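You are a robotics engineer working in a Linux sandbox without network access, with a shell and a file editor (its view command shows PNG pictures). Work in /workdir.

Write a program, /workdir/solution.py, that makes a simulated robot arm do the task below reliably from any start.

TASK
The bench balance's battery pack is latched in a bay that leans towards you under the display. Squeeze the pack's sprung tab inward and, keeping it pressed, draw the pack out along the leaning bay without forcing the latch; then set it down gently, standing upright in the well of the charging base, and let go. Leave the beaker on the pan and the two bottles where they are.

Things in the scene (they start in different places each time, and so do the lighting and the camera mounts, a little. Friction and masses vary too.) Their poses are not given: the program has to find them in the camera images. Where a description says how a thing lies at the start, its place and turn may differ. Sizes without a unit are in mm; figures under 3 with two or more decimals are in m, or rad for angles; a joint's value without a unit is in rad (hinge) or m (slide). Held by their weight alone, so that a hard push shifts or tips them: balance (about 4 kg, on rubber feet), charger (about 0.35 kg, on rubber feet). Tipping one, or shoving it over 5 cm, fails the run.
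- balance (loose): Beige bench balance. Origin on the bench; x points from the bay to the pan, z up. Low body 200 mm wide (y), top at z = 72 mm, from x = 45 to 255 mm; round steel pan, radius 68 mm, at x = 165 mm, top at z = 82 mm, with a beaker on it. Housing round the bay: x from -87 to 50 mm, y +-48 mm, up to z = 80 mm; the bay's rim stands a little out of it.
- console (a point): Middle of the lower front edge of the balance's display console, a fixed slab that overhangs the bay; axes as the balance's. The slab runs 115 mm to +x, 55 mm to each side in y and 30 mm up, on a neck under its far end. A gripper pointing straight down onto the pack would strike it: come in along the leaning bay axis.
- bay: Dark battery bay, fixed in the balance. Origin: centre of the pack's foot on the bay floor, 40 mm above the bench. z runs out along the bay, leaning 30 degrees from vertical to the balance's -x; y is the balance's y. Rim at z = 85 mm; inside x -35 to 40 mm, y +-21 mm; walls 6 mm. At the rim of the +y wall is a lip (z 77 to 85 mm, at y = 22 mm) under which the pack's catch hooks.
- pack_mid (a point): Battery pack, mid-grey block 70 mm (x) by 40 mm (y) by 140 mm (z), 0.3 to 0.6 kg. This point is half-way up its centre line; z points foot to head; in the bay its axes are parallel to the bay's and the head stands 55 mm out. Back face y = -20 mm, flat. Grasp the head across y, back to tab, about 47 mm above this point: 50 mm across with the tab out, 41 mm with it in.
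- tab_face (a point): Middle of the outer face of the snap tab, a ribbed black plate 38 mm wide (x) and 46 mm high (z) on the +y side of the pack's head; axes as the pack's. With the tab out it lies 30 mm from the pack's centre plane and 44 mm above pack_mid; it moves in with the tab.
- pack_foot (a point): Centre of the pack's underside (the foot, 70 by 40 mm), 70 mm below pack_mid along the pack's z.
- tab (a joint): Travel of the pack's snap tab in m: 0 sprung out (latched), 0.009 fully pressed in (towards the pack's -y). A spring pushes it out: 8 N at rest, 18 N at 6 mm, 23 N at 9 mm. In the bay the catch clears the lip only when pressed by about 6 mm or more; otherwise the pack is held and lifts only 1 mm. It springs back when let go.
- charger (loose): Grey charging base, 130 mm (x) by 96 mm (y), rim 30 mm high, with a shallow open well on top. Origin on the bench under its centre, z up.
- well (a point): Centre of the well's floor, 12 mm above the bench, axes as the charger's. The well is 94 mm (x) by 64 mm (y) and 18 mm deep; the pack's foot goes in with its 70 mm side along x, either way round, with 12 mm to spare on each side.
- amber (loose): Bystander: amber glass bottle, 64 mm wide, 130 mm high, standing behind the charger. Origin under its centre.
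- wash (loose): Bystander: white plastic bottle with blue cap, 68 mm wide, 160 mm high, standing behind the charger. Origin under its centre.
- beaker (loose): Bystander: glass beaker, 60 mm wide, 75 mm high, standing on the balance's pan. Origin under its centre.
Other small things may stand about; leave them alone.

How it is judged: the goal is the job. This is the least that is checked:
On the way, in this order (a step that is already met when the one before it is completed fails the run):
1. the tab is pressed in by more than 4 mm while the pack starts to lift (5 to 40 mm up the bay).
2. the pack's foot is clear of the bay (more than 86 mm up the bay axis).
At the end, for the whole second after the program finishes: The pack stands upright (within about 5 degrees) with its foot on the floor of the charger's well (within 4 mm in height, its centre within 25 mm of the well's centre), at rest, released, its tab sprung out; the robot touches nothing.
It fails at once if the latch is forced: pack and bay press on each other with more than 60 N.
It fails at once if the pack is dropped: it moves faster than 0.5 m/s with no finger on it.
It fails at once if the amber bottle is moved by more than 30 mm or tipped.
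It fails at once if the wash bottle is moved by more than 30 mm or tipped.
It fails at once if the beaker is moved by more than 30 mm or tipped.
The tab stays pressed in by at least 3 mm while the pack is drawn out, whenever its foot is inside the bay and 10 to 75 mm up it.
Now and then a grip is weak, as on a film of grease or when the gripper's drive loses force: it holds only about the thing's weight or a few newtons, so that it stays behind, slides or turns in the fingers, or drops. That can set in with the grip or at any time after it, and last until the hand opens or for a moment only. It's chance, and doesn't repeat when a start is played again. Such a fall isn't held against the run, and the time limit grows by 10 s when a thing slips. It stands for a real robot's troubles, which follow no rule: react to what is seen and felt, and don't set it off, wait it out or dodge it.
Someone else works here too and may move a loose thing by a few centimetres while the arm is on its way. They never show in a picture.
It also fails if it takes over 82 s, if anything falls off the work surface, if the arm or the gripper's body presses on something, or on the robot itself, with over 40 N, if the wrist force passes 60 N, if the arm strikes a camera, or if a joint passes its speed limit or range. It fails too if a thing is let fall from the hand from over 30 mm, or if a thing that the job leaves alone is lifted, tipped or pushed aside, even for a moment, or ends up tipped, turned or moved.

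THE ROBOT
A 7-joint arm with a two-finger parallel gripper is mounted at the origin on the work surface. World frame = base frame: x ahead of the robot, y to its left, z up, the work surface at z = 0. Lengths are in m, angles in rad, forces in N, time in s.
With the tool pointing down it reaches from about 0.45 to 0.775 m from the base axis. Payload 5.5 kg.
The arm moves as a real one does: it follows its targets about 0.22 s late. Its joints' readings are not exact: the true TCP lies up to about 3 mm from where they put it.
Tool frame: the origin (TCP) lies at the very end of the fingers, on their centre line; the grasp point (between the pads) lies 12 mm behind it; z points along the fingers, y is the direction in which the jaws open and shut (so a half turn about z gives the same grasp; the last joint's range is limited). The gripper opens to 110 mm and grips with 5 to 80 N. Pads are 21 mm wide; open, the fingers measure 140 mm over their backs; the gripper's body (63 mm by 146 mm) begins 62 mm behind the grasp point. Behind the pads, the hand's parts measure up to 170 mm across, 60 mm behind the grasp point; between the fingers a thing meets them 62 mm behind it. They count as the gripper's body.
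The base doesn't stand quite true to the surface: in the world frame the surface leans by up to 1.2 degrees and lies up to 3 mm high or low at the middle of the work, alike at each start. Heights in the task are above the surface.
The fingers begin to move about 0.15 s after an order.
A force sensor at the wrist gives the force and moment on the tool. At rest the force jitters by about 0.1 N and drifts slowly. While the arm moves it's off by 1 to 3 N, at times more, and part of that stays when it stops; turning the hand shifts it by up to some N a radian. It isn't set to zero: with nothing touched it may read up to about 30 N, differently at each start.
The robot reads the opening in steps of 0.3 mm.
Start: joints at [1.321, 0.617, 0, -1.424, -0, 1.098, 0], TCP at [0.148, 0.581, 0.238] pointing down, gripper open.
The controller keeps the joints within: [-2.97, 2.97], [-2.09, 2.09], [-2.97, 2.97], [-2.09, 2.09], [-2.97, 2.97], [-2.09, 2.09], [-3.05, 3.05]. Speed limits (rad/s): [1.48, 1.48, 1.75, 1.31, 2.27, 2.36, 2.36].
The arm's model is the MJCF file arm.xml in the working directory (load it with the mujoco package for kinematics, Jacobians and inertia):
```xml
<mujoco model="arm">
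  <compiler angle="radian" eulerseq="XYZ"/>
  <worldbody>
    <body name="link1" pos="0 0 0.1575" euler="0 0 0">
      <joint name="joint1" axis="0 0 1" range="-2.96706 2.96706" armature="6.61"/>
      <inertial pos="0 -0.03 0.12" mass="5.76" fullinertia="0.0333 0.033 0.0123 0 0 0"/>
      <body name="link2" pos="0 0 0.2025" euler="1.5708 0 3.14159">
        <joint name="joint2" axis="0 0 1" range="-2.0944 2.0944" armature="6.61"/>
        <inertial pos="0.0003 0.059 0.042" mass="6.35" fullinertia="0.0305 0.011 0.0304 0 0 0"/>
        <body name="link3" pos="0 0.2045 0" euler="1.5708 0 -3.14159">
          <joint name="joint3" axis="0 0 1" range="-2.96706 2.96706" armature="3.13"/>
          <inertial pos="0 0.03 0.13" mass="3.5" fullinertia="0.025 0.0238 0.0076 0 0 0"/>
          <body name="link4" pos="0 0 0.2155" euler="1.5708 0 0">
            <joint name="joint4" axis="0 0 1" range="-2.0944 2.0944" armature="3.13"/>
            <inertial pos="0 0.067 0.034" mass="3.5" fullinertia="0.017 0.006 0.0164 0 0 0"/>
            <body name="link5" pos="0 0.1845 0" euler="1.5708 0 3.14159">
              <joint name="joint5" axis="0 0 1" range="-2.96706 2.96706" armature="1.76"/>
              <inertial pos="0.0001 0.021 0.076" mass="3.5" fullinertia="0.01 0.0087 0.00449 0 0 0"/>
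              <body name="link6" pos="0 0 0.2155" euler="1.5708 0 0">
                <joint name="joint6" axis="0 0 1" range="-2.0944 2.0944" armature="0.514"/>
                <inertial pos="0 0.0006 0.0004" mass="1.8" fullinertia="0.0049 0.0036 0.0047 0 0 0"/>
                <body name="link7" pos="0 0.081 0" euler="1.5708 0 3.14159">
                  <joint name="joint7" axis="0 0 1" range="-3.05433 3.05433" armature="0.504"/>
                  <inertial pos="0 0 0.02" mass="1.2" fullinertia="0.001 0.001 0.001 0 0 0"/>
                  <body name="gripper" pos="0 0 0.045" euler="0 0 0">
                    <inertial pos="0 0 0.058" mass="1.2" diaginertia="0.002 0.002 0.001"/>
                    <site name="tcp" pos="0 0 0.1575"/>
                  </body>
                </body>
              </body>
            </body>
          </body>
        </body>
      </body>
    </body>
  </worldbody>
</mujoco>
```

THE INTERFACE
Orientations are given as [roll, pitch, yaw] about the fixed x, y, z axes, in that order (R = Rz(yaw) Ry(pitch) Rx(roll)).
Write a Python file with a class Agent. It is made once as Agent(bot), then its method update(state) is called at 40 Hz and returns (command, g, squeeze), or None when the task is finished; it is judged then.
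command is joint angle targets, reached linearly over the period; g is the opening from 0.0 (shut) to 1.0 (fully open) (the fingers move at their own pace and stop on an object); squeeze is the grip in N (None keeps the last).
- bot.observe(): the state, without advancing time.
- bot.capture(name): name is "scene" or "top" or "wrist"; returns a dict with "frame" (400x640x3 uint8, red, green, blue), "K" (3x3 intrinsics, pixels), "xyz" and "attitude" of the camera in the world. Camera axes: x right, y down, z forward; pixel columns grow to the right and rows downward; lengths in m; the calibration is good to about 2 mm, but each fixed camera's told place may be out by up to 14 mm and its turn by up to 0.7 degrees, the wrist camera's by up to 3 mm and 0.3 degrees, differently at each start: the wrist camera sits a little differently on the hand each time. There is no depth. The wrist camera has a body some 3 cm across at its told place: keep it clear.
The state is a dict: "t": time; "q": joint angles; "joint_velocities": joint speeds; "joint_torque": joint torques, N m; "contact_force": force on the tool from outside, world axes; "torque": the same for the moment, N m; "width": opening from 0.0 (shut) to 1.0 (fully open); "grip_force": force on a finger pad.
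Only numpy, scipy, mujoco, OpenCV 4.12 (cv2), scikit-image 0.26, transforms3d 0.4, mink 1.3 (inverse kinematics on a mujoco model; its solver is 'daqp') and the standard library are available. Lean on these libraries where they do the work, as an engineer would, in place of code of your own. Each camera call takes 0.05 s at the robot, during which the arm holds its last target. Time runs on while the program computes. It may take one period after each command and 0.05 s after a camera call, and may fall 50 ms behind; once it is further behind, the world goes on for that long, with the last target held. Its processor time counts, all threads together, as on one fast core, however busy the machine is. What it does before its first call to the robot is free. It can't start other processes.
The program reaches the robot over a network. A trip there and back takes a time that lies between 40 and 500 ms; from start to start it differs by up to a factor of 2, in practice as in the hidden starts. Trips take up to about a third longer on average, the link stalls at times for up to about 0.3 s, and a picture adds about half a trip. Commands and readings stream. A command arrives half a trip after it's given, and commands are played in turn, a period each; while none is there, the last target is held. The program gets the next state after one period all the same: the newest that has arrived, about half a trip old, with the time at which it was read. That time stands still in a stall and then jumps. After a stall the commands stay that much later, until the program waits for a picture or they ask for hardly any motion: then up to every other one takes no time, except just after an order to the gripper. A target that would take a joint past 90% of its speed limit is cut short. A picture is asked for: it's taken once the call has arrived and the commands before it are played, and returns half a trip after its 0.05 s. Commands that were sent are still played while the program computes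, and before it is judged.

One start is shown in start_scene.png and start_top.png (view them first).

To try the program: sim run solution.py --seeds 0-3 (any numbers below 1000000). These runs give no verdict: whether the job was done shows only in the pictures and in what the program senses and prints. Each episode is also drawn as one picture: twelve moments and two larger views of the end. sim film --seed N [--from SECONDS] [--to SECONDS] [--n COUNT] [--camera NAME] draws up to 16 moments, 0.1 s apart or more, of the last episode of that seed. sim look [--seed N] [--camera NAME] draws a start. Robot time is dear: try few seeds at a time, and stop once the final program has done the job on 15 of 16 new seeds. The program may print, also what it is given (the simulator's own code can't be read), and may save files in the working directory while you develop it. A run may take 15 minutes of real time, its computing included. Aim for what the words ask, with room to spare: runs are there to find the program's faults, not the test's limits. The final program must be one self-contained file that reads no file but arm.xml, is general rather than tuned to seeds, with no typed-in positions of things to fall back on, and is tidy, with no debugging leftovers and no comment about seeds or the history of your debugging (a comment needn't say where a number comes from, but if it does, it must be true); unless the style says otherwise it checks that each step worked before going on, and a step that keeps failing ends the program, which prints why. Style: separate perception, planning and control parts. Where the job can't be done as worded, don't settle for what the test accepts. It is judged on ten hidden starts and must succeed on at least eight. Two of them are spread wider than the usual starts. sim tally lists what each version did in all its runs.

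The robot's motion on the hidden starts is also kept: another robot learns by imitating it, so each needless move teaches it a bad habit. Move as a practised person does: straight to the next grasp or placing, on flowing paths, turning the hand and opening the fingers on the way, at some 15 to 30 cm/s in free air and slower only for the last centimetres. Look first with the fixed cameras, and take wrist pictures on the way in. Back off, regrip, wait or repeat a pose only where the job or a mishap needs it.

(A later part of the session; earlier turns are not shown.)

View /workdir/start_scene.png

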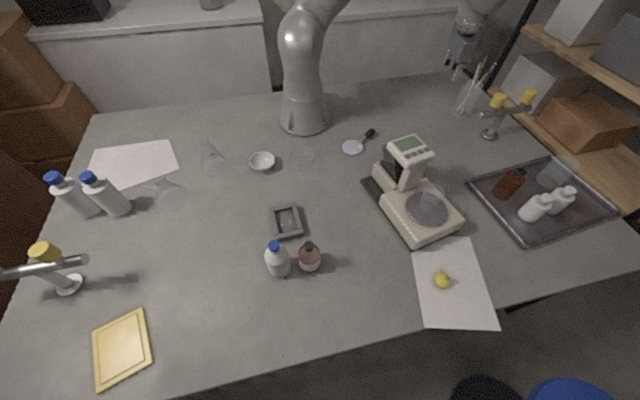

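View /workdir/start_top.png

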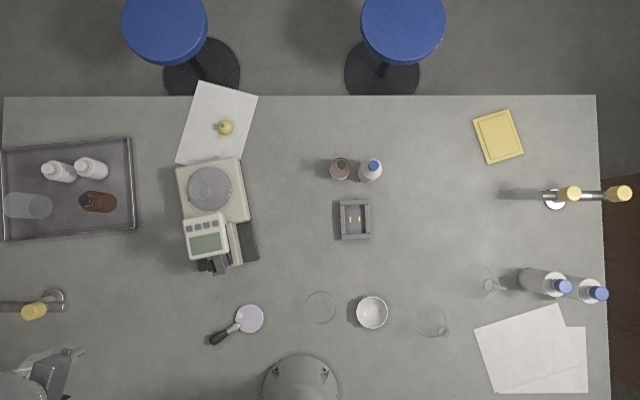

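```bash
cd /workdir && wc -l solution.py && sed -n 1,620p solution.py
```

```bash
cd /workdir && sed -n 620,1300p solution.py | head -c 29000
```

```text
1264 solution.py
"""Take the battery pack out of the balance's bay and stand it in the charger's well.

Perception fits edge models of the things to the pictures, Planner turns poses into timed
joint paths, Controller streams them and watches the sensors, and Agent runs the job.
"""
import copy
import itertools
from dataclasses import dataclass

import cv2
import mink
import mujoco
import numpy as np
from scipy.interpolate import BSpline, CubicSpline
from scipy.spatial.transform import Rotation

cv2.setNumThreads(1)

MM = 1e-3
DEG = np.pi / 180
PERIOD = 0.025
UP = np.array([0.0, 0.0, 1.0])


class StepFailed(Exception):
    """A step of the job did not work and cannot be put right."""


class PackLost(Exception):
    """The pack is no longer in the hand, and where it went is not known."""


# ======================================================================================
# Geometry
# ======================================================================================

def frame(xyz=(0, 0, 0), rpy=(0, 0, 0)):
    T = np.eye(4)
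    T[:3, :3] = Rotation.from_euler("xyz", rpy).as_matrix()
    T[:3, 3] = xyz
    return T


def shift(x=0.0, y=0.0, z=0.0):
    T = np.eye(4)
    T[:3, 3] = x, y, z
    return T


def twists(vectors):
    """Transforms for rows of (translation, rotation vector)."""
    vectors = np.asarray(vectors, float)
    T = np.tile(np.eye(4), vectors.shape[:-1] + (1, 1))
    T[..., :3, :3] = Rotation.from_rotvec(vectors[..., 3:]).as_matrix()
    T[..., :3, 3] = vectors[..., :3]
    return T


def gap(A, B):
    """Translation and rotation vector from frame A to frame B, in A's axes."""
    D = inv(A) @ B
    return np.r_[D[:3, 3], Rotation.from_matrix(D[:3, :3]).as_rotvec()]


def apply(T, points):
    return np.asarray(points) @ T[:3, :3].T + T[:3, 3]


def heading(T):
    return np.arctan2(T[1, 0], T[0, 0])


def tilt(T):
    return np.arccos(np.clip(T[2, 2], -1, 1))


def on_bench(pose, reference):
    """The pose set level on the plane on which `reference` stands."""
    relative = inv(reference) @ pose
    return reference @ frame((*relative[:2, 3], 0), (0, 0, heading(relative)))


def box(x, y, z):
    """Corners of a box whose extents are given in mm."""
    return np.array(list(itertools.product(x, y, z))) * MM


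inv = np.linalg.inv

BAY_LEAN = 30 * DEG
BAY = frame((0, 0, 0.040), (0, -BAY_LEAN, 0))   # in the balance's frame
BAY_DEPTH = 0.085
CONSOLE_TOP = 0.228                             # measured in wrist pictures
WELL_FLOOR, WELL_RIM = 0.012, 0.030
PACK_HALF_THICKNESS = 0.020
PRESSED_WIDTH, SPRUNG_WIDTH = 0.041, 0.050      # across the pack's head with the tab in and out
JAW_STROKE = 0.110
PAD_SETBACK = 0.012                             # from the TCP to the grasp point

# The frame of a pack has its origin at pack_foot. The hand's frame has its origin at the grasp
# point, z back towards the wrist and x towards the wrist camera, so it is upright when the
# fingers point down.
HAND_IN_TOOL = frame((0, 0, -PAD_SETBACK), (0, np.pi, 0))
PACK_SOLID = box((-35, 35), (-20, 20), (0, 140))
CONSOLE_SOLID = box((-41, 74), (-55, 55), (197, 228))
BALANCE_SOLIDS = [CONSOLE_SOLID,
                  box((-86, 255), (-100, 100), (0, 9)),     # base plate
                  box((-87, 74), (-48, 48), (0, 100)),      # housing
                  box((-20, 74), (-35, 35), (0, 197)),      # the bay's rim and the console's neck
                  box((45, 255), (-100, 100), (0, 72)),     # body
                  box((97, 233), (-68, 68), (0, 160))]      # pan, and the beaker wherever it is on it
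CHARGER_SOLID = box((-65, 65), (-48, 48), (0, 30))
BOTTLES_SOLID = box((100, 200), (-90, 90), (0, 162))        # room left for them behind the charger


# ======================================================================================
# Perception
# ======================================================================================

GREY, GOLD = 0, 1


class Edges:
    """Points along a thing's edges, from groups of (spacing, segments).

    A segment is (start, end, polarity, channel) in mm. Polarity is +1 if the channel is higher
    to the left of the segment, -1 if it is higher to the right, and 0 if that varies.
    """

    def __init__(self, *groups):
        rows = []
        for spacing, segments in groups:
            for start, end, polarity, channel in segments:
                span = np.subtract(end, start)
                length = np.linalg.norm(span)
                count = max(2, round(length / spacing))
                rows += [[*(start + span * (k + 1) / (count + 1)) * MM, *span / length, polarity, channel]
                         for k in range(count)]
        rows = np.array(rows)
        self.points, self.tangents = rows[:, :3], rows[:, 3:6]
        self.polarity, self.channel = rows[:, 6], rows[:, 7].astype(int)

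    def only(self, keep):
        part = copy.copy(self)
        vars(part).update({name: values[keep] for name, values in vars(self).items()})
        return part


def chain(corners, polarity=0, channel=GREY):
    return [(a, b, polarity, channel) for a, b in zip(corners, corners[1:])]


def outline(x, y, z, polarity=0, channel=GREY):
    """Level rectangle; polarity is +1 if the channel is higher inside."""
    corners = [(x[i], y[j], z) for i, j in ((0, 0), (1, 0), (1, 1), (0, 1), (0, 0))]
    return chain(corners, polarity, channel)


def pad_edges(opening):
    """Outline of the two black pads in the hand's frame."""
    segments = []
    for side in (1, -1):
        inner, outer = side * opening / MM / 2, side * (opening / MM / 2 + 3)
        segments += chain([(10.5, outer, -12), (10.5, inner, -12), (-10.5, inner, -12),
                           (-10.5, inner, 14), (-10.5, outer, 14)], side)
    return Edges((1.5, segments))


# Display, dark base plate and the housing's sides. Sizes that the task doesn't give were
# measured in wrist pictures.
BALANCE_EDGES = Edges(
    (5, outline((-30, 20), (-42.4, 42.4), 227.5, -1)),
    (7, chain([(-10, 100, 8), (-85.5, 100, 8), (-85.5, 62, 8)], -1)
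     + chain([(-85.5, -62, 8), (-85.5, -100, 8), (-10, -100, 8)], -1)
     + chain([(-35, 48, 78), (-80, 48, 78)], 1) + chain([(-80, -48, 78), (-35, -48, 78)], 1)))
# Gold contacts, and the inside and outside of the rim.
CHARGER_EDGES = Edges(
    (4, outline((-10, 10), (11, 19), 13, 1, GOLD) + outline((-10, 10), (-19, -11), 13, 1, GOLD)),
    (10, outline((-47.5, 47.5), (-32.5, 32.5), 29, -1) + outline((-64.3, 64.3), (-47.2, 47.2), 28.5)))
# Top of the pack's head, with the dark notch in which the tab moves.
HEAD_SEGMENTS = (
    chain([(23, 19.7, 140), (34.7, 19.7, 140), (34.7, -19.7, 140), (-34.7, -19.7, 140),
           (-34.7, 19.7, 140), (-23, 19.7, 140)])
    + chain([(23, 19, 140), (23, 5.5, 140), (-23, 5.5, 140), (-23, 19, 140)], 1))
HEAD_EDGES = Edges((2.5, HEAD_SEGMENTS))
# The head, and the narrow face that is turned to the wrist camera when the pack is held.
HELD_EDGES = Edges(
    (2.5, HEAD_SEGMENTS),
    (7, chain([(34.7, 19.7, 135), (34.7, 19.7, 0)]) + chain([(34.7, -19.7, 135), (34.7, -19.7, 0)])),
    (3, chain([(34.7, 19.7, 0), (34.7, -19.7, 0)])))

# The head of a pack that stands free, with its black tab sprung out.
STANDING_EDGES = Edges(
    (4, HEAD_SEGMENTS + chain([(18.5, 21, 138), (18.5, 30, 138), (-18.5, 30, 138), (-18.5, 21, 138)], -1)))
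# Upper face of a pack that lies on a broad or a narrow side, by (width, height) in mm. The frame
# is in the middle of its underside, with x towards the head.
LYING_EDGES = {(width, height): Edges((7, outline((-70, 70), (-width / 2, width / 2), height)))
               for width, height in ((70, 40), (40, 70))}

# Things seen from above, as patches (x range, y range in mm, colour) painted in turn.
CONSOLE_PATCHES = [((-39, 72), (-53, 53), (190, 190, 180)), ((-30, 20), (-42, 42), (125, 138, 115))] + [
    ((36, 52), (y - 8, y + 8), (115, 115, 115)) for y in (-36, -12, 12, 36)]
CHARGER_PATCHES = [((-62, 62), (-46, 46), (135, 135, 137)), ((-47, 47), (-32, 32), (95, 95, 97)),
                   ((-41, 41), (-26, 26), (120, 120, 122))] + [
    ((-10, 10), (y - 4, y + 4), (200, 170, 120)) for y in (-15, 15)]


def grid(x=(0,), y=(0,), z=(0,), pitch=(0,), yaw=(0,)):
    """Transforms for all combinations of the given offsets (mm and degrees)."""
    rows = np.stack(np.meshgrid(x, y, z, (0,), pitch, yaw), axis=-1).reshape(-1, 6)
    return twists(rows * np.repeat([MM, DEG], 3))


def span(limit, step):
    return np.arange(-limit, limit + step / 2, step)


def spread(xyz, rpy):
    """Standard deviations of a pose, from mm and degrees."""
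    return np.r_[np.multiply(xyz, MM), np.multiply(rpy, DEG)]


class Picture:
    """A calibrated picture, and the search and fit of edge models in it."""

    CLEAR_EDGE = 0.12   # step in log brightness that counts as a full edge

    def __init__(self, shot, correction=np.eye(4)):
        self.rgb, self.K = shot["frame"], np.asarray(shot["K"])
        self.told = frame(shot["xyz"], shot["attitude"])
        self.camera = self.told @ correction
        self.hidden = np.zeros(self.rgb.shape[:2], np.uint8)
        red, green, blue = cv2.split(cv2.log(self.rgb.astype(np.float32) + 25))
        self.channels = [(red + green + blue) / 3, red - blue]

    def project(self, points):
        rays = apply(inv(self.camera), points) @ self.K.T
        return rays[..., :2] / rays[..., 2:]

    def silhouette(self, corners, margin=3):
        """Mask of a convex solid."""
        mask = np.zeros_like(self.hidden)
        hull = cv2.convexHull(np.clip(self.project(corners), -4000, 4000).round().astype(np.int32))
        cv2.fillConvexPoly(mask, hull, 1)
        cv2.polylines(mask, [hull], True, 1, 2 * margin)
        return mask

    @staticmethod
    def in_sight(pixels, hidden):
        return cv2.remap(hidden, pixels.astype(np.float32)[None], None, cv2.INTER_NEAREST, borderValue=1)[0] == 0

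    def plan_view(self, image, plane, half_size, step):
        """The image resampled on a square about the origin of a plane, x along the rows."""
        size = int(2 * half_size / step) + 1
        to_plane = np.array([[step, 0, -half_size], [0, step, -half_size], [0, 0, 0], [0, 0, 1]])
        homography = self.K @ (inv(self.camera) @ plane @ to_plane)[:3]
        return cv2.warpPerspective(image, homography, (size, size), borderMode=cv2.BORDER_REPLICATE,
                                   flags=cv2.INTER_LINEAR | cv2.WARP_INVERSE_MAP)

    def search(self, edges, pose, offsets, blur, hidden):
        """Of the poses `pose @ offsets`, the one whose edges best agree with the picture."""
        return self.match(edges, pose, offsets, blur, hidden)[0]

    def match(self, edges, pose, offsets, blur, hidden):
        """As `search`, but returns the pose's score as well."""
        _, normals = self._pixels_and_normals(edges, pose)
        projections = (self.K @ (inv(self.camera) @ pose @ offsets)[:, :3]).astype(np.float32)
        scores = np.zeros(len(offsets))
        for channel in np.unique(edges.channel):
            rows = edges.channel == channel
            points = np.c_[edges.points[rows], np.ones(rows.sum())].astype(np.float32)
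            u, v, w = (projections[:, k] @ points.T for k in range(3))
            smooth = cv2.GaussianBlur(self.channels[channel], (0, 0), blur)
            slope = 0
            for axis in (0, 1):
                gradient = cv2.Sobel(smooth, -1, 1 - axis, axis, scale=0.3 * blur / self.CLEAR_EDGE)
                gradient[hidden > 0] = 0
                slope = slope + normals[rows, axis].astype(np.float32) * cv2.remap(
                    gradient, u / w, v / w, cv2.INTER_NEAREST)
            polarity = edges.polarity[rows].astype(np.float32)
            slope = np.where(polarity == 0, np.abs(slope), polarity * slope)
            scores += (slope / (1 + np.abs(slope))).sum(axis=1)
        return pose @ offsets[np.argmax(scores)], scores.max()

    def fit(self, edges, start, sigma, reaches, hidden):
        """Robust fit of a pose, held towards `start` with standard deviations `sigma`.

        Returns the pose and the share of the points in sight that lie on an edge. Edges along and
        across the thing count alike, since a pose that has slid along some still fits those.
        """
        pose, nudges = start, twists(1e-5 * np.eye(6))
        for reach in reaches:
            pixels, normals, offsets, contrast, seen = self._measure(edges, pose, reach, hidden)
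            jacobian = np.stack([((self.project(apply(pose @ T, edges.points)) - pixels) * normals).sum(1)
                                 for T in nudges], axis=1) / 1e-5
            from_start, step = gap(start, pose), np.zeros(6)
            for scale in (reach, reach / 2, reach / 3, reach / 3):
                weights = seen * np.minimum(contrast / self.CLEAR_EDGE, 1) / (
                    1 + ((offsets - jacobian @ step) / scale) ** 2) ** 2 / max(1.5, reach / 2) ** 2
                step = np.linalg.solve(jacobian.T * weights @ jacobian + np.diag(sigma ** -2),
                                       jacobian.T @ (weights * offsets) - from_start / sigma ** 2)
            pose = pose @ twists(step)
        on_edge = seen & (contrast > self.CLEAR_EDGE / 2) & (np.abs(offsets - jacobian @ step) < 1.5)
        across = np.abs(edges.tangents[:, 1]) > 0.5
        return pose, np.mean([on_edge[part].sum() / max(seen[part].sum(), 0.3 * part.sum())
                              for part in (across, ~across)])

    def _pixels_and_normals(self, edges, pose):
        pixels = self.project(apply(pose, edges.points))
        along = self.project(apply(pose, edges.points + MM * edges.tangents)) - pixels
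        return pixels, along[:, ::-1] * [1, -1] / np.linalg.norm(along, axis=1, keepdims=True)

    def _measure(self, edges, pose, reach, hidden):
        """Look across each edge point, up to `reach` pixels away, for the edge in the picture."""
        pixels, normals = self._pixels_and_normals(edges, pose)
        steps = np.arange(-reach - 1, reach + 1.25, 0.5)
        lines = pixels[:, None] + steps[:, None] * normals[:, None]
        along = normals[:, None, ::-1] * [1, -1]
        profiles = np.zeros(lines.shape[:2])
        for channel in np.unique(edges.channel):
            rows = edges.channel == channel
            profiles[rows] = np.mean(
                [cv2.remap(self.channels[channel], (lines + k * along)[rows].astype(np.float32), None,
                           cv2.INTER_LINEAR, borderMode=cv2.BORDER_REPLICATE) for k in (-1.5, 0, 1.5)], axis=0)
        profiles = np.exp(profiles - profiles.mean(axis=1, keepdims=True))
        slope, steps = profiles[:, 4:] - profiles[:, :-4], steps[2:-2]
        polarity = edges.polarity[:, None]
        slope = np.where(polarity == 0, np.abs(slope), polarity * slope)
        best = np.argmax(slope * (1 - 0.5 * (steps / reach) ** 2), axis=1).clip(1, len(steps) - 2)
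        before, peak, after = (slope[np.arange(len(best)), best + k] for k in (-1, 0, 1))
        fraction = (0.5 * (after - before) / np.maximum(2 * peak - before - after, 1e-4)).clip(-1, 1)
< truncated lines 333-341 >
...       self.hand, self.opening = self.told @ hand_in_camera, opening
        half = opening / MM / 2
        fingers = [box((-11, 11), (side * half, side * (half + 15)), (-12, 70)) for side in (-1, 1)]
        for solid in (*fingers, box((-32, 23), (-73, 73), (62, 70))):
            self.hidden |= self.silhouette(apply(self.hand, solid), margin=2)


class Template:
    """A painted top view of a thing, to be found anywhere on the bench by correlation."""

    STEP = 0.005
    COLOUR_AXES = np.array([[1, 1, 1], [9, 0, -9], [-4.5, 9, -4.5]], np.float32) / 3

    def __init__(self, patches, height):
        self.height = height
        (x0, x1), (y0, y1), _ = patches[0]
        canvas = np.zeros((y1 - y0, x1 - x0, 3), np.float32)
        for x, y, colour in patches:
            canvas[y[0] - y0:y[1] - y0, x[0] - x0:x[1] - x0] = colour
        small = cv2.resize(canvas, None, fx=MM / self.STEP, fy=MM / self.STEP, interpolation=cv2.INTER_AREA)
        self.image = cv2.transform(cv2.GaussianBlur(small, (0, 0), 0.5), self.COLOUR_AXES)
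        self.corner = np.array([x0, y0]) * MM + self.STEP / 2

    def candidates(self, picture, centre, half_size):
        """Poses on the bench that match, best first, one for each turn tried."""
        image = cv2.transform(cv2.GaussianBlur(picture.rgb.astype(np.float32), (0, 0), 0.6), self.COLOUR_AXES)
        found = []
        for yaw in np.arange(-90, 90, 12) * DEG:
            plane = frame((*centre, self.height), (0, 0, yaw))
            view = picture.plan_view(image, plane, half_size, self.STEP)
            _, score, _, at = cv2.minMaxLoc(cv2.matchTemplate(view, self.image, cv2.TM_CCOEFF_NORMED))
            found.append((score, plane @ shift(*np.array(at) * self.STEP - half_size - self.corner, -self.height)))
        return [pose for _, pose in sorted(found, key=lambda item: -item[0])]


@dataclass
class LoosePack:
    pose: np.ndarray
    section: tuple | None   # (width, height) in mm if it lies, None if it stands


class Perception:
    """Finds the things in the pictures. A look returns None if it doesn't find its thing."""

    WORK_CENTRE, WORK_HALF_SIZE = (0.58, 0.0), 0.62   # covers the arm's reach in front of the base
    CONSOLE = Template(CONSOLE_PATCHES, CONSOLE_TOP)
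    CHARGER = Template(CHARGER_PATCHES, (WELL_FLOOR + WELL_RIM) / 2)
    NEARBY = grid(x=span(12, 1), y=span(12, 1), yaw=span(2, 2))
    MOVED = grid(x=span(64, 4), y=span(64, 4), yaw=span(18, 6))
    RAISED = grid(z=np.arange(-2, 106, 2))
    SLIPPED = grid(x=span(14, 2), z=np.arange(-32, 21, 2), pitch=span(39, 3))

    def __init__(self, bot):
        self.bot = bot
        self.correction = np.eye(4)     # true wrist camera in the told one
        self.hand_in_camera = None      # in the told wrist camera

    def calibrate_wrist(self, hand, opening):
        """Find how the wrist camera really sits from where it sees the pads; the arm is at rest."""
        picture = Picture(self.bot.capture("wrist"))
        self.hand_in_camera = inv(picture.told) @ hand
        seen, quality = picture.fit(pad_edges(opening), hand, spread((3, 3, 3), (0.2, 0.2, 0.2)),
                                    (14, 8, 4, 2.5), picture.hidden)
        if quality > 0.6:
            self.correction = self.hand_in_camera @ inv(seen) @ picture.told

    def survey(self):
        """Rough poses of the balance and the charger from the top camera."""
        picture = Picture(self.bot.capture("top"))
        poses = []
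        for template, edges in ((self.CONSOLE, BALANCE_EDGES), (self.CHARGER, CHARGER_EDGES)):
            fits = [picture.fit(edges, pose, spread((10, 10, 0.1), (0.01, 0.01, 10)), (4, 3, 2), picture.hidden)
                    for pose in template.candidates(picture, self.WORK_CENTRE, self.WORK_HALF_SIZE)[:5]]
            pose, quality = max(fits, key=lambda fit: fit[1])
            poses.append(pose if quality > 0.5 else None)
        return poses

    def wrist_picture(self, opening):
        return WristPicture(self.bot.capture("wrist"), self.correction, self.hand_in_camera, opening)

    def balance(self, picture, expected):
        def fit(start):
            under_console = ~picture.in_sight(picture.project(apply(start, BALANCE_EDGES.points)),
                                              picture.silhouette(apply(start, CONSOLE_SOLID)))
            edges = BALANCE_EDGES.only(~under_console | (BALANCE_EDGES.points[:, 2] > CONSOLE_SOLID[:, 2].min()))
            return picture.fit(edges, start, spread((20, 20, 6), (0.5, 0.5, 10)), (8, 5, 4, 2.5), picture.hidden)

        return self._track(picture, BALANCE_EDGES, expected, fit, picture.hidden, 0.7)

    def charger(self, picture, expected, pack=None):
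        """The charger; `pack` is the pose of the pack if that hides part of it."""
        hidden = picture.hidden
        if pack is not None:
            hidden = hidden | picture.silhouette(apply(pack, PACK_SOLID), margin=4)

        def fit(start):
            return picture.fit(CHARGER_EDGES, start, spread((20, 20, 2), (0.3, 0.3, 10)), (8, 5, 3), hidden)

        return self._track(picture, CHARGER_EDGES, expected, fit, hidden, 0.55)

    def pack_in_bay(self, picture, balance):
        hidden = picture.hidden | picture.silhouette(apply(balance, CONSOLE_SOLID), margin=1)
        seated = balance @ BAY
        start = picture.search(HEAD_EDGES, seated, self.RAISED, 1.5, hidden)
        pose, quality = picture.fit(HEAD_EDGES, start, spread((2, 1, 2), (0.2, 0.5, 0.3)), (5, 3, 2.5), hidden)
        return pose if quality > 0.65 else None

    def pack_in_hand(self, picture, expected, balance=None):
        """The pack's pose in the hand's frame; it may have slid or turned between the pads.

        `balance` is given when its console may hide the pack's foot.
        """
        hidden = picture.hidden
        if balance is not None:
            hidden = hidden | picture.silhouette(apply(balance, CONSOLE_SOLID), margin=6)
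        expected = expected.copy()
        expected[1, 3] = PACK_HALF_THICKNESS - max(picture.opening, PRESSED_WIDTH) / 2

        def shows_face(held):
            return (inv(picture.hand @ held) @ picture.camera)[..., 0, 3] > 0.047

        def fit(start, sigma):
            edges = HELD_EDGES if shows_face(inv(picture.hand) @ start) else HEAD_EDGES
            return picture.fit(edges, start, sigma, (4, 3, 2.5), hidden)

        pose, quality = fit(picture.hand @ expected, spread((2, 0.5, 0.4), (0.3, 1, 0.3)))
        if quality < 0.7:
            options = self.SLIPPED @ expected
            facing = shows_face(options)
            slipped, better = max(
                (fit(picture.search(edges, picture.hand @ expected, inv(expected) @ part, 2, hidden),
                     spread((3, 0.5, 2), (0.3, 2, 0.3)))
                 for edges, part in ((HELD_EDGES, options[facing]), (HEAD_EDGES, options[~facing])) if len(part)),
                key=lambda item: item[1])
            if better > quality + 0.15:
                pose, quality = slipped, better
        return inv(picture.hand) @ pose if quality > 0.45 else None

    def standing_pack(self, picture, expected):
        pose, quality = picture.fit(HELD_EDGES, expected, spread((4, 4, 1), (1, 2, 2)), (12, 7, 4, 2.5),
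                                    picture.hidden)
        return pose if quality > 0.5 else None

    def loose_pack(self, picture, centre, radius, least_quality, balance, charger):
        """The pack, standing or lying within about `radius` mm of the point `centre`."""
        off_balance = picture.hidden.copy()
        for solid in BALANCE_SOLIDS:
            off_balance |= picture.silhouette(apply(balance, solid))
        off_both = off_balance | picture.silhouette(apply(charger, CHARGER_SOLID), margin=1)
        centre = on_bench(shift(*centre), balance)[:3, 3]
        around = grid(x=span(radius, 6), y=span(radius, 6))

        def fits(edges, turns, slides, sigma, hidden):
            matches = [picture.match(edges, frame(centre + 0.005 * UP, (0, 0, yaw * DEG)), around, 3, hidden)
                       for yaw in range(0, turns, 10)]
            for (pose, _), slide in itertools.product(sorted(matches, key=lambda match: -match[1])[:4], slides):
                near = grid(x=slide[0] + span(14, 2), y=slide[1] + span(8, 2), yaw=span(6, 2))
                start = picture.search(edges, pose, near, 1.5, hidden)
                fitted, quality = picture.fit(edges, start, sigma, (7, 5, 3, 2.5), hidden)
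                in_sight = picture.in_sight(picture.project(apply(fitted, edges.points)), hidden).mean()
                yield fitted, quality * (0.5 + 0.5 * in_sight)

        # The head's small outline more easily fits something by chance, so it counts for less.
        found = [(quality - 0.05, LoosePack(pose, None))
                 for pose, quality in fits(STANDING_EDGES, 360, [(0, 0)], spread((5, 5, 6), (0.01, 0.01, 5)), off_balance)]
        # A lying pack may rest on something with one end. Its seam can pass for an end and its
        # shadow for a side, so the places next to a match are tried as well.
        slides = [(0, 0), (-40, 0), (40, 0), (0, -40), (0, 40)]
        found += [(quality, LoosePack(pose, section)) for section, edges in LYING_EDGES.items()
                  for pose, quality in fits(edges, 180, slides, spread((5, 5, 10), (0.01, 8, 5)), off_both)]
        quality, pack = max(found, key=lambda item: item[0])
        if quality < least_quality:
            return None
        pack.pose[2, 3] = max(pack.pose[2, 3], centre[2])
        if pack.section:
            ends = [pack.pose, pack.pose @ frame(rpy=(0, 0, np.pi))]
            pack.pose = max(ends, key=lambda pose: self._detail(picture, pose @ shift(0.045, 0, pack.section[1] * MM)))
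        return pack

    @staticmethod
    def _detail(picture, patch):
        """How much fine pattern a patch shows: the head has ribs and grooves, the foot is plain."""
        view = picture.plan_view(picture.channels[GREY], patch, 0.015, MM)
        return np.std(cv2.GaussianBlur(view, (0, 0), 0.8) - cv2.GaussianBlur(view, (0, 0), 3))

    def _track(self, picture, edges, expected, fit, hidden, least_quality):
        """Fit the best match close to where the thing is expected, or further off if it was moved."""
        def fit_near(pose):
            return fit(picture.search(edges, pose, self.NEARBY, 1.5, hidden))

        pose, quality = fit_near(expected)
        if quality < 0.85:
            moved, better = fit_near(picture.search(edges, expected, self.MOVED, 3, hidden))
            if better > quality + 0.05:
                pose, quality = moved, better
        return pose if quality > least_quality else None


# ======================================================================================
# Planning
# ======================================================================================

class Arm:
    """Kinematics of the arm, in terms of the hand's frame."""

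    SPEED_LIMITS = np.array([1.48, 1.48, 1.75, 1.31, 2.27, 2.36, 2.36])
    JOINT_LIMITS = np.array([2.95, 2.08, 2.95, 2.086, 2.95, 2.08, 3.03])
    SHOULDER = np.array([0, 0, 0.36])
    WRIST_IN_HAND = np.array([0, 0, 0.2835 - PAD_SETBACK])
    FOLDED, STRETCHED = 0.415, 0.812     # shoulder to wrist, with the elbow bent or nearly straight

    def __init__(self):
        model = mujoco.MjModel.from_xml_path("arm.xml")
        model.jnt_range[:] = np.c_[-self.JOINT_LIMITS, self.JOINT_LIMITS]
        self.configuration = mink.Configuration(model)
        self.limits = [mink.ConfigurationLimit(model)]
        self.reach_task = mink.FrameTask("tcp", "site", position_cost=1.0, orientation_cost=0.3)
        self.posture_task = mink.PostureTask(model, cost=0.002)

    def hand(self, q):
        self.configuration.update(q)
        return self.configuration.get_transform_frame_to_world("tcp", "site").as_matrix() @ HAND_IN_TOOL

    def stretch(self, hand):
        return np.linalg.norm(apply(hand, self.WRIST_IN_HAND) - self.SHOULDER)

    def follow(self, q, hands):
        """Joint angles along a path of hand poses, moving little and easing the elbow upright."""
        path = [q]
        self.configuration.update(q)
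        for before, hand in zip(hands, hands[1:]):
            posture = path[-1].copy()
            posture[2] *= np.exp(-np.linalg.norm(hand[:3, 3] - before[:3, 3]) / 0.5)
            self.posture_task.set_target(posture)
            self.reach_task.set_target(mink.SE3.from_matrix(hand @ inv(HAND_IN_TOOL)))
            for _ in range(8):
                self.configuration.integrate_inplace(mink.solve_ik(
                    self.configuration, [self.reach_task, self.posture_task], 1.0, "daqp", limits=self.limits), 1.0)
                error = np.abs(self.reach_task.compute_error(self.configuration)).max()
                if error < 1e-4:
                    break
            path.append(self.configuration.q.copy())
        if error > 0.005:
            raise StepFailed(f"the arm cannot reach {hands[-1][:3, 3].round(3)}")
        return np.array(path)


def line(start, end, count=6):
    """Poses on the straight line between two, the first and last included."""
    return list(start @ twists(np.linspace(0, 1, count)[:, None] * gap(start, end)))


def sweep(controls, count=20):
    """Poses on a smooth curve guided by control poses, which bends round the robot's base."""
    x, y, z = np.array([T[:3, 3] for T in controls]).T
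    roll, pitch, yaw = Rotation.from_matrix([T[:3, :3] for T in controls]).as_euler("xyz").T
    bearing = np.arctan2(y, x)
    twist = (yaw - bearing + np.pi) % (2 * np.pi) - np.pi   # about what the last joint has to give
    if np.abs(np.unwrap(twist)).max() < np.pi + 0.3:
        twist = np.unwrap(twist)
    degree = min(3, len(controls) - 1)
    knots = np.r_[[0] * degree, np.linspace(0, 1, len(controls) - degree + 1), [1] * degree]
    curve = BSpline(knots, np.c_[np.hypot(x, y), bearing, z, roll, pitch, bearing + twist], degree)
    return [frame((r * np.cos(a), r * np.sin(a), h), rpy) for r, a, h, *rpy in curve(np.linspace(0, 1, count))]


class Obstacles:
    """The things on the bench as boxes, against the hand and the pack as balls."""

    # Rows of x, y, z and radius: the gripper's body, the camera, the flange and the wrist.
    HAND = np.array([(0, -50, 92, 38), (0, 0, 92, 38), (0, 50, 92, 38), (68, 0, 124, 22), (0, 0, 170, 55),
                     (0, 0, 271, 90)]) * MM
    PACK = np.array([(x, 0, z, 28) for x in (-15, 15) for z in (20, 70, 120)]) * MM

    def __init__(self, balance, charger):
        self.boxes = [(inv(balance), solid) for solid in BALANCE_SOLIDS] + [
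            (inv(charger), solid) for solid in (CHARGER_SOLID, BOTTLES_SOLID)]

    def clearance(self, poses, balls):
        """The least distance from any box of balls fixed in a frame that takes these poses."""
        centres = np.array([apply(T, balls[:, :3]) for T in poses])
```

```text
        centres = np.array([apply(T, balls[:, :3]) for T in poses])
        distances = []
        for to_box, corners in self.boxes:
            local = apply(to_box, centres)
            distances.append(np.linalg.norm(local - local.clip(corners[0], corners[-1]), axis=-1) - balls[:, 3])
        return np.min(distances)

    def allow(self, hands, held=None, margin=0.01):
        return self.clearance(hands, self.HAND) > margin and (
            held is None or self.clearance([T @ held for T in hands], self.PACK) > margin)


@dataclass
class Grasp:
    hand: np.ndarray    # the hand's pose with the tab pressed in
    way_in: np.ndarray  # unit vector from there back along the approach


class Planner:
    """Chooses the hand's poses and paths, and times them."""

    CRUISE = 0.28           # m/s
    TOUCH_SPEED = 0.005
    ACCELERATION = 0.6      # m/s^2
    JOINT_SPEED_SHARE = 0.6
    PRESSED_CENTRE = 0.0005     # of the pack's head in y, with the tab in
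    TAB_SHIFT = 0.0045          # how much further to +y that is with the tab out
    DRAWN_OUT = BAY_DEPTH + 0.015
    # Lean of the hand in degrees, and the grasp point's x and z on the pack in mm. The first is
    # along the bay; the others keep the wrist further from the base, and the gripper's body
    # clear of the console by holding the tab nearer its upper front corner.
    GRASPS = [(30, 0, 117), (25, 0, 117), (20, -2, 118), (15, -6, 120), (10, -10, 123), (6, -13, 126),
              (3, -15, 127), (0, -17, 129), (-3, -19, 131), (-6, -22, 133)]

    def __init__(self, arm):
        self.arm = arm

    def timed(self, q, hands, speeds, first=0.0, last=0.0):
        """Joint targets, one for each period, that take the hand from `q` along a path.

        `speeds` is the speed limit, or one for each pose; `first` and `last` are the end speeds.
        """
        joints = self.arm.follow(q, hands)
        lengths = np.maximum.reduce([
            np.linalg.norm(np.diff([T[:3, 3] for T in hands], axis=0), axis=1),
            (np.abs(np.diff(joints, axis=0)) / Arm.SPEED_LIMITS).max(axis=1) * self.CRUISE / self.JOINT_SPEED_SHARE,
            np.full(len(hands) - 1, 1e-5)])
        knots = np.r_[0, np.cumsum(lengths)]
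        s = np.linspace(0, knots[-1], 150)
        limit = np.interp(s, knots, np.broadcast_to(speeds, knots.shape))
        limit[0], limit[-1] = first, last
        speed = np.sqrt((limit ** 2 + 2 * self.ACCELERATION * np.abs(s[:, None] - s)).min(axis=1))
        times = np.r_[0, np.cumsum(2 * np.diff(s) / (speed[1:] + speed[:-1]))]
        ticks = np.linspace(0, times[-1], int(times[-1] / PERIOD) + 2)[1:]
        return CubicSpline(knots, joints)(np.interp(ticks, times, s))

    def within_reach(self, hand):
        """The pose, leaned outwards about the grasp point as far as the elbow's limit demands."""
        for _ in range(6):
            short = Arm.FOLDED - self.arm.stretch(hand)
            if short < 1e-4:
                break
            outwards = np.sign(hand[:2, 0] @ hand[:2, 3])
            hand = hand @ frame(rpy=(0, outwards * short / Arm.WRIST_IN_HAND[2], 0))
        return hand

    def grasp(self, balance, pack):
        """The grasp most nearly along the bay from which the elbow can draw the pack out."""
        pack_in_bay = inv(balance @ BAY) @ pack
        for lean, x, z in self.GRASPS:
            hand = pack @ frame((x * MM, self.PRESSED_CENTRE, z * MM), (0, BAY_LEAN - lean * DEG, 0))
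            drawn = shift(*pack[:3, 2] * (self.DRAWN_OUT - pack_in_bay[2, 3])) @ hand
            if self.arm.stretch(drawn) > Arm.FOLDED + 0.002 or (
                    lean <= 10 and self.arm.stretch(hand) > Arm.FOLDED + 0.002):
                break
        slope = max(lean, 6) * DEG
        return Grasp(hand, balance[:3, :3] @ [-np.sin(slope), 0, np.cos(slope)])

    def top_grasp(self, pack):
        return Grasp(pack @ shift(0, self.PRESSED_CENTRE, self.GRASPS[0][2] * MM), UP)

    def before(self, grasp, distance):
        """The pose with open fingers round the tab, or `distance` short of it."""
        return self.within_reach(shift(*grasp.way_in * distance) @ grasp.hand @ shift(y=self.TAB_SHIFT))

    def over_console(self, grasp, clearance):
        """The pose on the way in at which the fingertips are `clearance` higher than the console."""
        return self.before(grasp, (CONSOLE_TOP + PAD_SETBACK + clearance - grasp.hand[2, 3]) / grasp.way_in[2])

    def to_balance(self, hand, grasp):
        """Path that stays higher than the console and ends heading in towards the pack."""
        end, entry = self.over_console(grasp, 0.025), self.over_console(grasp, 0.075)
        return [self.within_reach(T) for T in sweep([hand, entry, entry, end], 24)]

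    def way_in(self, hand, grasp, distance):
        """Path that joins the line of approach and ends `distance` short of the grasp."""
        end = self.before(grasp, distance)
        halfway = self.before(grasp, distance + 0.55 * (hand[:3, 3] - end[:3, 3]) @ grasp.way_in)
        return [self.within_reach(T) for T in sweep([hand, halfway, end], 8)]

    def draw(self, hand, axis, distance):
        """Path straight along the bay. Near the base the hand has to lean less as it goes."""
        return [self.within_reach(shift(*axis * s) @ hand) for s in np.linspace(0, distance, 11)]

    def standing_pose(self, charger, hand, held):
        """The pack's pose in the well: the way round it is carried, unless the arm can't reach that."""
        def shortfall(pack):
            stretch = self.arm.stretch(pack @ inv(held))
            return max(0, stretch - Arm.STRETCHED, Arm.FOLDED - stretch)

        options = [charger @ frame((x, 0, WELL_FLOOR), (0, 0, yaw)) for yaw in (0, np.pi) for x in (0, -0.006)]
        return min(options, key=lambda pack: (shortfall(pack), pack[:2, 1] @ hand[:2, 1] < 0))

    def beside_well(self, held, standing, towards):
        """Pose with the pack upright, above the well and off to the side on which the point
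        `towards` lies, so that the wrist camera sees into the well."""
        side = np.sign(apply(inv(standing), towards)[1])
        back = np.interp(held[0, 2], (-0.35, 0), (0, 0.02))
        return standing @ shift(-back, side * 0.06, 0.055) @ inv(held)

    def to_charger(self, hand, held, balance, standing):
        """Path sideways from under the console, round the balance and in front of the bottles."""
        end = self.beside_well(held, standing, balance[:3, 3])
        (x0, _, z0), (x1, y1, z1) = apply(inv(balance), [hand[:3, 3], end[:3, 3]])
        side, front = np.sign(y1), min(x0, x1) - 0.015
        vias = [(front, side * 0.07, z0 + 0.015), (front, side * min(0.2, abs(y1)), z0 + 0.015),
                (x1 - 0.05, side * max(abs(y1) - 0.07, min(0.22, abs(y1))), z1 + 0.03)]
        upright = frame(rpy=(0, 0, heading(balance))) @ inv(held)
        controls = [hand, line(hand, upright, 4)[1], upright.copy(), end.copy(), end]
        for control, via in zip(controls[1:], vias):
            control[:3, 3] = apply(balance, via)
        return [self.within_reach(T) for T in sweep(controls, 24)]

    def lift_aside(self, hand, held, standing, towards):
        """Path up out of the well and back to where the camera sees into it."""
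        return [self.within_reach(T) for T in
                sweep([hand, shift(z=0.05) @ hand, self.beside_well(held, standing, towards)], 8)]

    def into_well(self, hand, held, standing):
        """Path over the well's rim and straight down to just above the floor, with its speeds."""
        above = [standing @ shift(z=height) @ inv(held) for height in (0.05, 0.026, 0.016, 0.007, 0.003)]
        return sweep([hand, *above[:2]], 7) + above[2:], [0.17] * 5 + [0.13, 0.09, 0.055, 0.022, self.TOUCH_SPEED]


class RecoveryPlanner:
    """Plans the moves that pick up a pack which has fallen."""

    # Lean of the hand towards the head of a lying pack in degrees, and how far from its middle it
    # is held in mm. The more of both, the higher the wrist is when the pack has been stood up.
    HOLDS = [(40, 45), (25, 45), (12, 45), (12, 30), (5, 45), (5, 30), (5, 15)]

    def __init__(self, planner, obstacles):
        self.planner, self.arm, self.obstacles = planner, planner.arm, obstacles

    def reachable(self, hands, margin=-0.001):
        return all(Arm.FOLDED + margin < self.arm.stretch(T) < Arm.STRETCHED - margin for T in hands)

    def pushed_out(self, hand):
        """The pose, moved away from the shoulder as far as the elbow's limit demands."""
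        outwards = apply(hand, Arm.WRIST_IN_HAND) - Arm.SHOULDER
        return shift(*outwards * max(0, Arm.FOLDED / np.linalg.norm(outwards) - 1)) @ hand

    def viewpoint(self, point, height):
        """Pose from which the wrist camera looks straight down on about that point."""
        bearing = np.arctan2(point[1], point[0])
        radius = np.clip(np.hypot(*point[:2]) - 0.03, 0.42, 0.72)
        return self.planner.within_reach(
            frame((radius * np.cos(bearing), radius * np.sin(bearing), height), (0, -15 * DEG, bearing)))

    def route(self, q, end, held=None):
        """The lowest arch from the arm's pose to `end` that is clear of things, or None."""
        hand = self.arm.hand(q)
        for height in np.arange(0.2, 0.56, 0.07):
            up, down = (shift(z=max(height - T[2, 3], 0.02)) @ T for T in (hand, end))
            path = [self.pushed_out(T) for T in sweep([hand, up, up, down, down, end], 30)]
            away = [T for T in path if min(np.linalg.norm((T - P)[:3, 3]) for P in (hand, end)) > 0.04]
            if self.reachable(path) and (not away or self.obstacles.allow(away, held)):
                try:
                    self.arm.follow(q, path)
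                    return path
                except StepFailed:
                    return None
        return None

    def lying_grasps(self, pack):
        """Grasps across the head of a lying pack, those that lean most towards the head first."""
        bearing = np.arctan2(pack.pose[1, 3], pack.pose[0, 3])
        turns = sorted((0, np.pi), key=lambda turn: -np.cos(heading(pack.pose) + turn - bearing))
        fingers = np.array([(0, side * (pack.section[0] / 2 + 23), 0, 13) for side in (-1, 1)]) * MM
        for (lean, hold), turn in itertools.product(self.HOLDS, turns):
            hand = (pack.pose @ frame((hold * MM, 0, (pack.section[1] / 2 + 5) * MM), (0, lean * DEG, 0))
                    @ frame(rpy=(0, 0, turn)))
            way_in = [hand, hand @ shift(z=0.07), shift(z=0.1) @ hand]
            if (self.reachable(way_in) and self.obstacles.allow(way_in, margin=0.004)
                    and self.obstacles.clearance([hand], fingers) > 0):
                yield hand

    def stand_up(self, q, pack, balance):
        """Path that turns a lying pack, now in the hand, upright just above a free spot."""
        held = inv(self.arm.hand(q)) @ pack.pose @ frame((-0.07, 0, pack.section[1] * MM / 2), (0, np.pi / 2, 0))
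        now = pack.pose[:3, 3]
        spots = [(x, y, yaw) for x in np.arange(0.44, 0.7, 0.05) for y in span(0.35, 0.05)
                 for yaw in span(180 * DEG, 30 * DEG)]
        spots.sort(key=lambda spot: np.hypot(*(spot[:2] - now[:2])) + 0.06 * abs(spot[2]))
        for x, y, yaw in spots:
            bench = on_bench(shift(x, y), balance)[2, 3]
            standing = frame((x, y, bench + 0.012), (0, 0, heading(pack.pose) + yaw))
            end = standing @ inv(held)
            leaving, from_above = end @ shift(z=0.07), shift(x, y, bench + 0.12)
            if (self.reachable([end, leaving, from_above], 0.04) and self.obstacles.allow([end, leaving], held, 0.03)
                    and self.obstacles.clearance([from_above], np.array([[0, 0, 0.05, 0.1]])) > 0):
                path = self.route(q, end, held)
                if path:
                    return path
        raise StepFailed("there is no free spot to stand the pack on")


# ======================================================================================
# Control
# ======================================================================================

class Controller:
    """Streams joint targets and gripper orders. Its moves are generators of commands."""

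    EASING = 70.0   # N/s at which the grip is eased, so that the tab doesn't snap out

    def __init__(self, arm, planner, state):
        self.arm, self.planner = arm, planner
        self.target = np.array(state["q"], float)
        self.jaws, self.squeeze = JAW_STROKE, 20.0
        self.speed = 0.0
        self.states = [state]
        self._squeeze_sent = self.squeeze

    def sense(self, state):
        self.states = self.states[-23:] + [state]

    @property
    def opening(self):
        return self.states[-1]["width"] * JAW_STROKE

    @property
    def force(self):
        return np.asarray(self.states[-1]["contact_force"])

    @property
    def hand(self):
        """Where the hand has last been told to be."""
        return self.arm.hand(self.target)

    def lag(self):
        """How far the hand was from its target at the last reading."""
        return np.linalg.norm((self.arm.hand(self.states[-1]["q"]) - self.hand)[:3, 3])

    def force_step(self):
        """The change in force since a moment ago; the reading itself has no fixed zero."""
        return self.force - np.median([state["contact_force"] for state in self.states[:-4] or self.states], axis=0)

    def gripping(self):
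        return self.states[-1]["grip_force"] > 0.7 * self.squeeze

    def command(self):
        self._squeeze_sent = max(self.squeeze, self._squeeze_sent - self.EASING * PERIOD)
        return self.target, self.jaws / JAW_STROKE, self._squeeze_sent

    def move(self, hands, speeds, last=0.0, jaws=None, guard=np.inf, along=None, until=None):
        """Follow a path, changing the opening to `jaws` on the way.

        Stops when `until` is met, or at a contact of over `guard` newtons (in the direction `along`,
        if that is given). Returns True if it stopped short.
        """
        targets = self.planner.timed(self.target, hands, speeds, self.speed, last)
        openings = np.linspace(self.jaws, self.jaws if jaws is None else jaws, len(targets) + 1)[1:]
        self.speed = 0.0
        for self.target, self.jaws in zip(targets, openings):
            yield self.command()
            step = self.force_step()
            if (np.linalg.norm(step) if along is None else step @ along) > guard:
                yield from self._recall()
                return True
            if until and until():
                return True
        self.speed = last
        return False

    def touch_down(self, depth, speed):
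        """Sink until the load meets something. Returns True if it did."""
        return self.move(line(self.hand, shift(z=-depth) @ self.hand, 3), speed, guard=3, along=UP)

    def wait(self, seconds, until=None):
        """Hold still. Returns True as soon as `until` is met."""
        self.speed = 0.0
        for _ in range(round(seconds / PERIOD)):
            if until and until():
                return True
            yield self.command()
        return False

    def settle(self):
        return self.wait(0.8, until=lambda: self.lag() < 0.003)

    def open(self, opening):
        self.jaws = opening
        if not (yield from self.wait(2.0, until=lambda: self.opening > opening - 0.012)):
            raise StepFailed("the gripper does not open")

    def _recall(self):
        """Take back the targets that the arm, which lags, had not reached at its last reading."""
        q = self.states[-1]["q"]
        count = 1 + int((np.abs(q - self.target) / Arm.SPEED_LIMITS).max() / 0.4 / PERIOD)
        for self.target in np.linspace(self.target, q, count + 1)[1:]:
            yield self.command()


# ======================================================================================
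# The job
# ======================================================================================

class Agent:
    TRIES = 5
    OPEN, SHUT = 0.078, 0.030   # openings; the fingers only reach SHUT if they hold nothing
    # Grips in N. The firm one is twice what presses the tab fully in. With the others the pack
    # slides in the fingers before it can be rammed against anything; the medium one still keeps
    # the catch clear of the lip.
    FIRM_GRIP, MEDIUM_GRIP, LIGHT_GRIP = 45.0, 20.0, 12.0
    # Looks for a fallen pack: the hand's height in m, the radius searched in mm, the least fit accepted.
    WIDE_LOOK, CLOSE_LOOK = (0.38, 220, 0.55), (0.29, 30, 0.65)

    def __init__(self, bot):
        self.arm = Arm()
        self.plan = Planner(self.arm)
        self.see = Perception(bot)
        self.control = None
        self.balance = self.charger = None
        self.held = None        # the pack's pose in the hand's frame
        self.job = self.run()

    def update(self, state):
        if self.control is None:
            self.control = Controller(self.arm, self.plan, state)
        self.control.sense(state)
        try:
            return next(self.job, None)
        except StepFailed as failure:
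            print(f"Giving up: {failure}.")
            return None

    def run(self):
        self.survey()
        step = self.from_bay
        for _ in range(self.TRIES):
            try:
                yield from step()
                print("The pack stands in the charger's well.")
                return
            except PackLost as reason:
                print(f"Looking for the pack: {reason}.")
                step = self.from_anywhere
        raise StepFailed("the pack keeps getting lost")

    def survey(self):
        self.see.calibrate_wrist(self.control.hand, self.control.opening)
        for _ in range(self.TRIES):
            self.balance, self.charger = self.see.survey()
            if self.balance is not None and self.charger is not None:
                return
        raise StepFailed("the top camera does not show both the balance and the charger")

    def from_bay(self):
        yield from self.go_to_balance()
        yield from self.take_out()
        yield from self.carry()
        yield from self.set_down()

    def picture(self):
        return self.see.wrist_picture(self.control.opening)

    def tab_pressed(self):
        return -0.004 < self.control.opening - PRESSED_WIDTH < 0.002

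    def hand_empty(self):
        return self.control.opening < PRESSED_WIDTH - 0.005

    def check_held(self):
        if self.hand_empty():
            raise PackLost("it slipped out of the fingers")

    # ---- Taking the pack out ----

    def go_to_balance(self):
        control, plan = self.control, self.plan
        path = plan.to_balance(control.hand, plan.grasp(self.balance, self.balance @ BAY))
        if (yield from control.move(path, plan.CRUISE, last=0.06, jaws=self.OPEN, guard=20)):
            raise StepFailed("the hand met something on its way to the balance")

    def take_out(self):
        control, plan = self.control, self.plan
        for _ in range(self.TRIES):
            pack = yield from self.reach_round_tab()
            if pack is not None:
                unloaded = control.force
                pressed = shift(*pack[:3, 2] * 0.0005) @ plan.grasp(self.balance, pack).hand   # off the bay's floor
                if (yield from self.squeeze_tab(pressed)) and (yield from self.draw_out(pack, unloaded)):
                    return
            yield from control.open(self.OPEN)
            view = plan.over_console(plan.grasp(self.balance, self.balance @ BAY), 0.09 if pack is None else 0.015)
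            yield from control.move(line(control.hand, view), 0.2)
        raise StepFailed("the pack would not come out of the bay")

    def reach_round_tab(self):
        """Close in on the pack, looking twice. Returns its pose, or None if that didn't work."""
        control, plan = self.control, self.plan
        for distance, speed, last, jaws in ((0.05, 0.2, 0.05, self.OPEN), (0.0, 0.12, 0.0, SPRUNG_WIDTH + 0.01)):
            pack = self.look_into_bay(self.picture())
            if pack is None:
                print("The pack is not clearly seen in the bay.")
                return None
            path = plan.way_in(control.hand, plan.grasp(self.balance, pack), distance)
            if (yield from control.move(path, speed, last=last, jaws=jaws, guard=10)):
                print("The hand met something on its way in.")
                return None
        control.jaws = SPRUNG_WIDTH + 0.003
        yield from control.settle()
        return pack

    def look_into_bay(self, picture):
        """Update the balance's pose; returns the pack's, or None."""
        balance = self.see.balance(picture, self.balance)
        if balance is None:
            return None
        self.balance = balance
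        return self.see.pack_in_bay(picture, balance)

    def squeeze_tab(self, pressed):
        """Close the fingers while the hand shifts to `pressed`, so that the one on the pack's back stays put."""
        control = self.control
        control.squeeze, control.jaws = self.FIRM_GRIP, SPRUNG_WIDTH + 0.002
        yield from control.move(line(control.hand, self.plan.within_reach(pressed), 3), 0.009,
                                jaws=PRESSED_WIDTH - 0.001)
        control.jaws = self.SHUT
        if (yield from control.wait(1.2, until=lambda: self.tab_pressed() and control.gripping())):
            return True
        print(f"The tab is not pressed in: the fingers are {control.opening / MM:.0f} mm apart.")
        return False

    def draw_out(self, pack, unloaded):
        """Draw the pack along the bay. If it doesn't come cleanly, leave it in and return False."""
        control, plan = self.control, self.plan
        bay, start = self.balance @ BAY, control.hand
        axis, raised = bay[:3, 2], (inv(bay) @ pack)[2, 3]
        stopped = yield from control.move(
            plan.draw(start, axis, plan.DRAWN_OUT - raised), [0.03, 0.06] + [0.12] * 9, guard=25,
            until=lambda: not self.tab_pressed() or np.linalg.norm(control.force - unloaded) > 28)
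        drawn = axis @ (control.hand - start)[:3, 3]
        foot = raised + drawn
        if not stopped:
            self.held = self.see.pack_in_hand(self.picture(), inv(control.hand) @ pack @ shift(z=drawn), self.balance)
            if self.held is not None:
                in_bay = inv(bay) @ control.hand @ self.held
                foot = in_bay[2, 3]
                if foot > BAY_DEPTH - 0.01 and tilt(in_bay) > 8 * DEG:
                    print("The pack turned in the fingers as it left the bay.")
                    yield from control.move(plan.draw(control.hand, UP, 0.02), 0.1, guard=15)
                    return True
                if foot > plan.DRAWN_OUT - 0.007:
                    return True
        if self.hand_empty():
            print("The pack stayed behind.")
            return False
        print("The grip is not sound; putting the pack back to grip it again.")
        control.squeeze = self.MEDIUM_GRIP
        if foot > 0.003:
            speeds = np.interp(np.linspace(foot, 0, 11), (0.004, 0.025), (0.012, 0.06))
            yield from control.move(plan.draw(control.hand, -axis, foot - 0.001), speeds, guard=8, along=axis,
                                    until=self.hand_empty)
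        yield from control.settle()
        return False

    # ---- Standing it in the charger ----

    def carry(self):
        control, plan = self.control, self.plan
        self.charger = on_bench(self.charger, self.balance)
        standing = plan.standing_pose(self.charger, control.hand, self.held)
        stopped = yield from control.move(plan.to_charger(control.hand, self.held, self.balance, standing),
                                          plan.CRUISE, last=0.05, guard=15, until=self.hand_empty)
        self.check_held()
        if stopped:
            print("The pack met something; lifting it over.")
            yield from self.lift_to_charger()

    def lift_to_charger(self):
        plan, hand = self.plan, self.control.hand
        standing = plan.standing_pose(self.charger, hand, self.held)
        yield from self.travel(plan.within_reach(plan.beside_well(self.held, standing, hand[:3, 3])), self.held)

    def set_down(self):
        control, plan = self.control, self.plan
        for attempt in range(self.TRIES):
            picture = self.look_at_pack()
            charger = self.see.charger(picture, self.charger, picture.hand @ self.held)
            if charger is None:
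                print("The charger is not clearly seen; looking from further off.")
            else:
                self.charger = charger
                if (yield from self.lower_into_well()):
                    yield from self.let_go()
                    return
                print("The pack is not seated in the well; lifting it to try again.")
            control.squeeze = self.FIRM_GRIP
            standing = plan.standing_pose(self.charger, control.hand, self.held)
            if charger is None:
                standing = shift(*control.hand[:3, 2] * 0.03 * (attempt + 2)) @ standing
            yield from control.move(plan.lift_aside(control.hand, self.held, standing, self.balance[:3, 3]), 0.15)
        raise StepFailed("the pack could not be seated in the well")

    def look_at_pack(self):
        """Update the pack's pose in the hand; returns the picture."""
        picture = self.picture()
        self.check_held()
        held = self.see.pack_in_hand(picture, self.held)
        if held is not None:
            self.held = held
        return picture

    def lower_into_well(self):
        """Lower the pack until it touches. Returns True if it then stands on the well's floor."""
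        control, plan = self.control, self.plan
        control.squeeze = self.LIGHT_GRIP + 350 * abs(inv(self.held)[0, 3])     # more if it hangs off centre
        eased = self.held.copy()
        eased[1, 3] = -0.003    # the tab comes part of the way out, which shifts the pack in the hand
        standing = plan.standing_pose(self.charger, control.hand, eased)
        yield from control.move(*plan.into_well(control.hand, eased, standing), last=plan.TOUCH_SPEED,
                                guard=7, along=UP, until=self.hand_empty)
        self.check_held()
        yield from control.touch_down(0.016, plan.TOUCH_SPEED)
        self.look_at_pack()
        return self.in_well(control.hand @ self.held)

    def in_well(self, pack):
        seat = inv(self.charger @ shift(z=WELL_FLOOR)) @ pack
        return np.all(np.abs(seat[:3, 3]) < [0.015, 0.015, 0.01]) and tilt(seat) < 6 * DEG

    def let_go(self):
        control = self.control
        pack = control.hand @ self.held
        yield from control.open(self.OPEN)
        yield from control.move(line(control.hand, self.plan.within_reach(control.hand @ shift(z=0.08))), 0.18)
        pack = self.see.standing_pack(self.picture(), pack)
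        if pack is None or not self.in_well(pack):
            raise PackLost("it is not seen standing in the well")

    # ---- Picking it up after a fall ----

    def recovery(self):
        return RecoveryPlanner(self.plan, Obstacles(self.balance, self.charger))

    def travel(self, end, held=None, jaws=None):
        path = self.recovery().route(self.control.target, end, held)
        if path is None:
            raise StepFailed(f"there is no clear way to {end[:3, 3].round(2)}")
        yield from self.follow_route(path, held is not None, jaws)

    def follow_route(self, path, loaded, jaws=None):
        stopped = yield from self.control.move(path, self.plan.CRUISE, jaws=jaws, guard=20,
                                               until=self.hand_empty if loaded else None)
        if loaded:
            self.check_held()
        if stopped:
            raise StepFailed("the hand met something on its way")

    def from_anywhere(self):
        """Find the pack near the hand, and finish the job from there."""
        point = self.arm.hand(self.control.states[-1]["q"])[:3, 3]
        pack = yield from self.find_pack(point, self.WIDE_LOOK, self.CLOSE_LOOK)
        if pack is None:
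            yield from self.from_bay()
            return
        if pack.section:
            point = yield from self.stand_up(pack)
            pack = yield from self.find_pack(point, self.CLOSE_LOOK)
            if pack is None or pack.section:
                raise PackLost("it did not stay standing")
        if self.in_well(pack.pose):
            return
        yield from self.pick_standing(pack.pose)
        yield from self.lift_to_charger()
        yield from self.set_down()

    def find_pack(self, point, *looks):
        """Look for the pack round a point. Returns the loose pack, or None if it is in the bay."""
        control = self.control
        for height, radius, least_quality in looks:
            yield from self.travel(self.recovery().viewpoint(point, height), jaws=JAW_STROKE)
            yield from control.settle()
```

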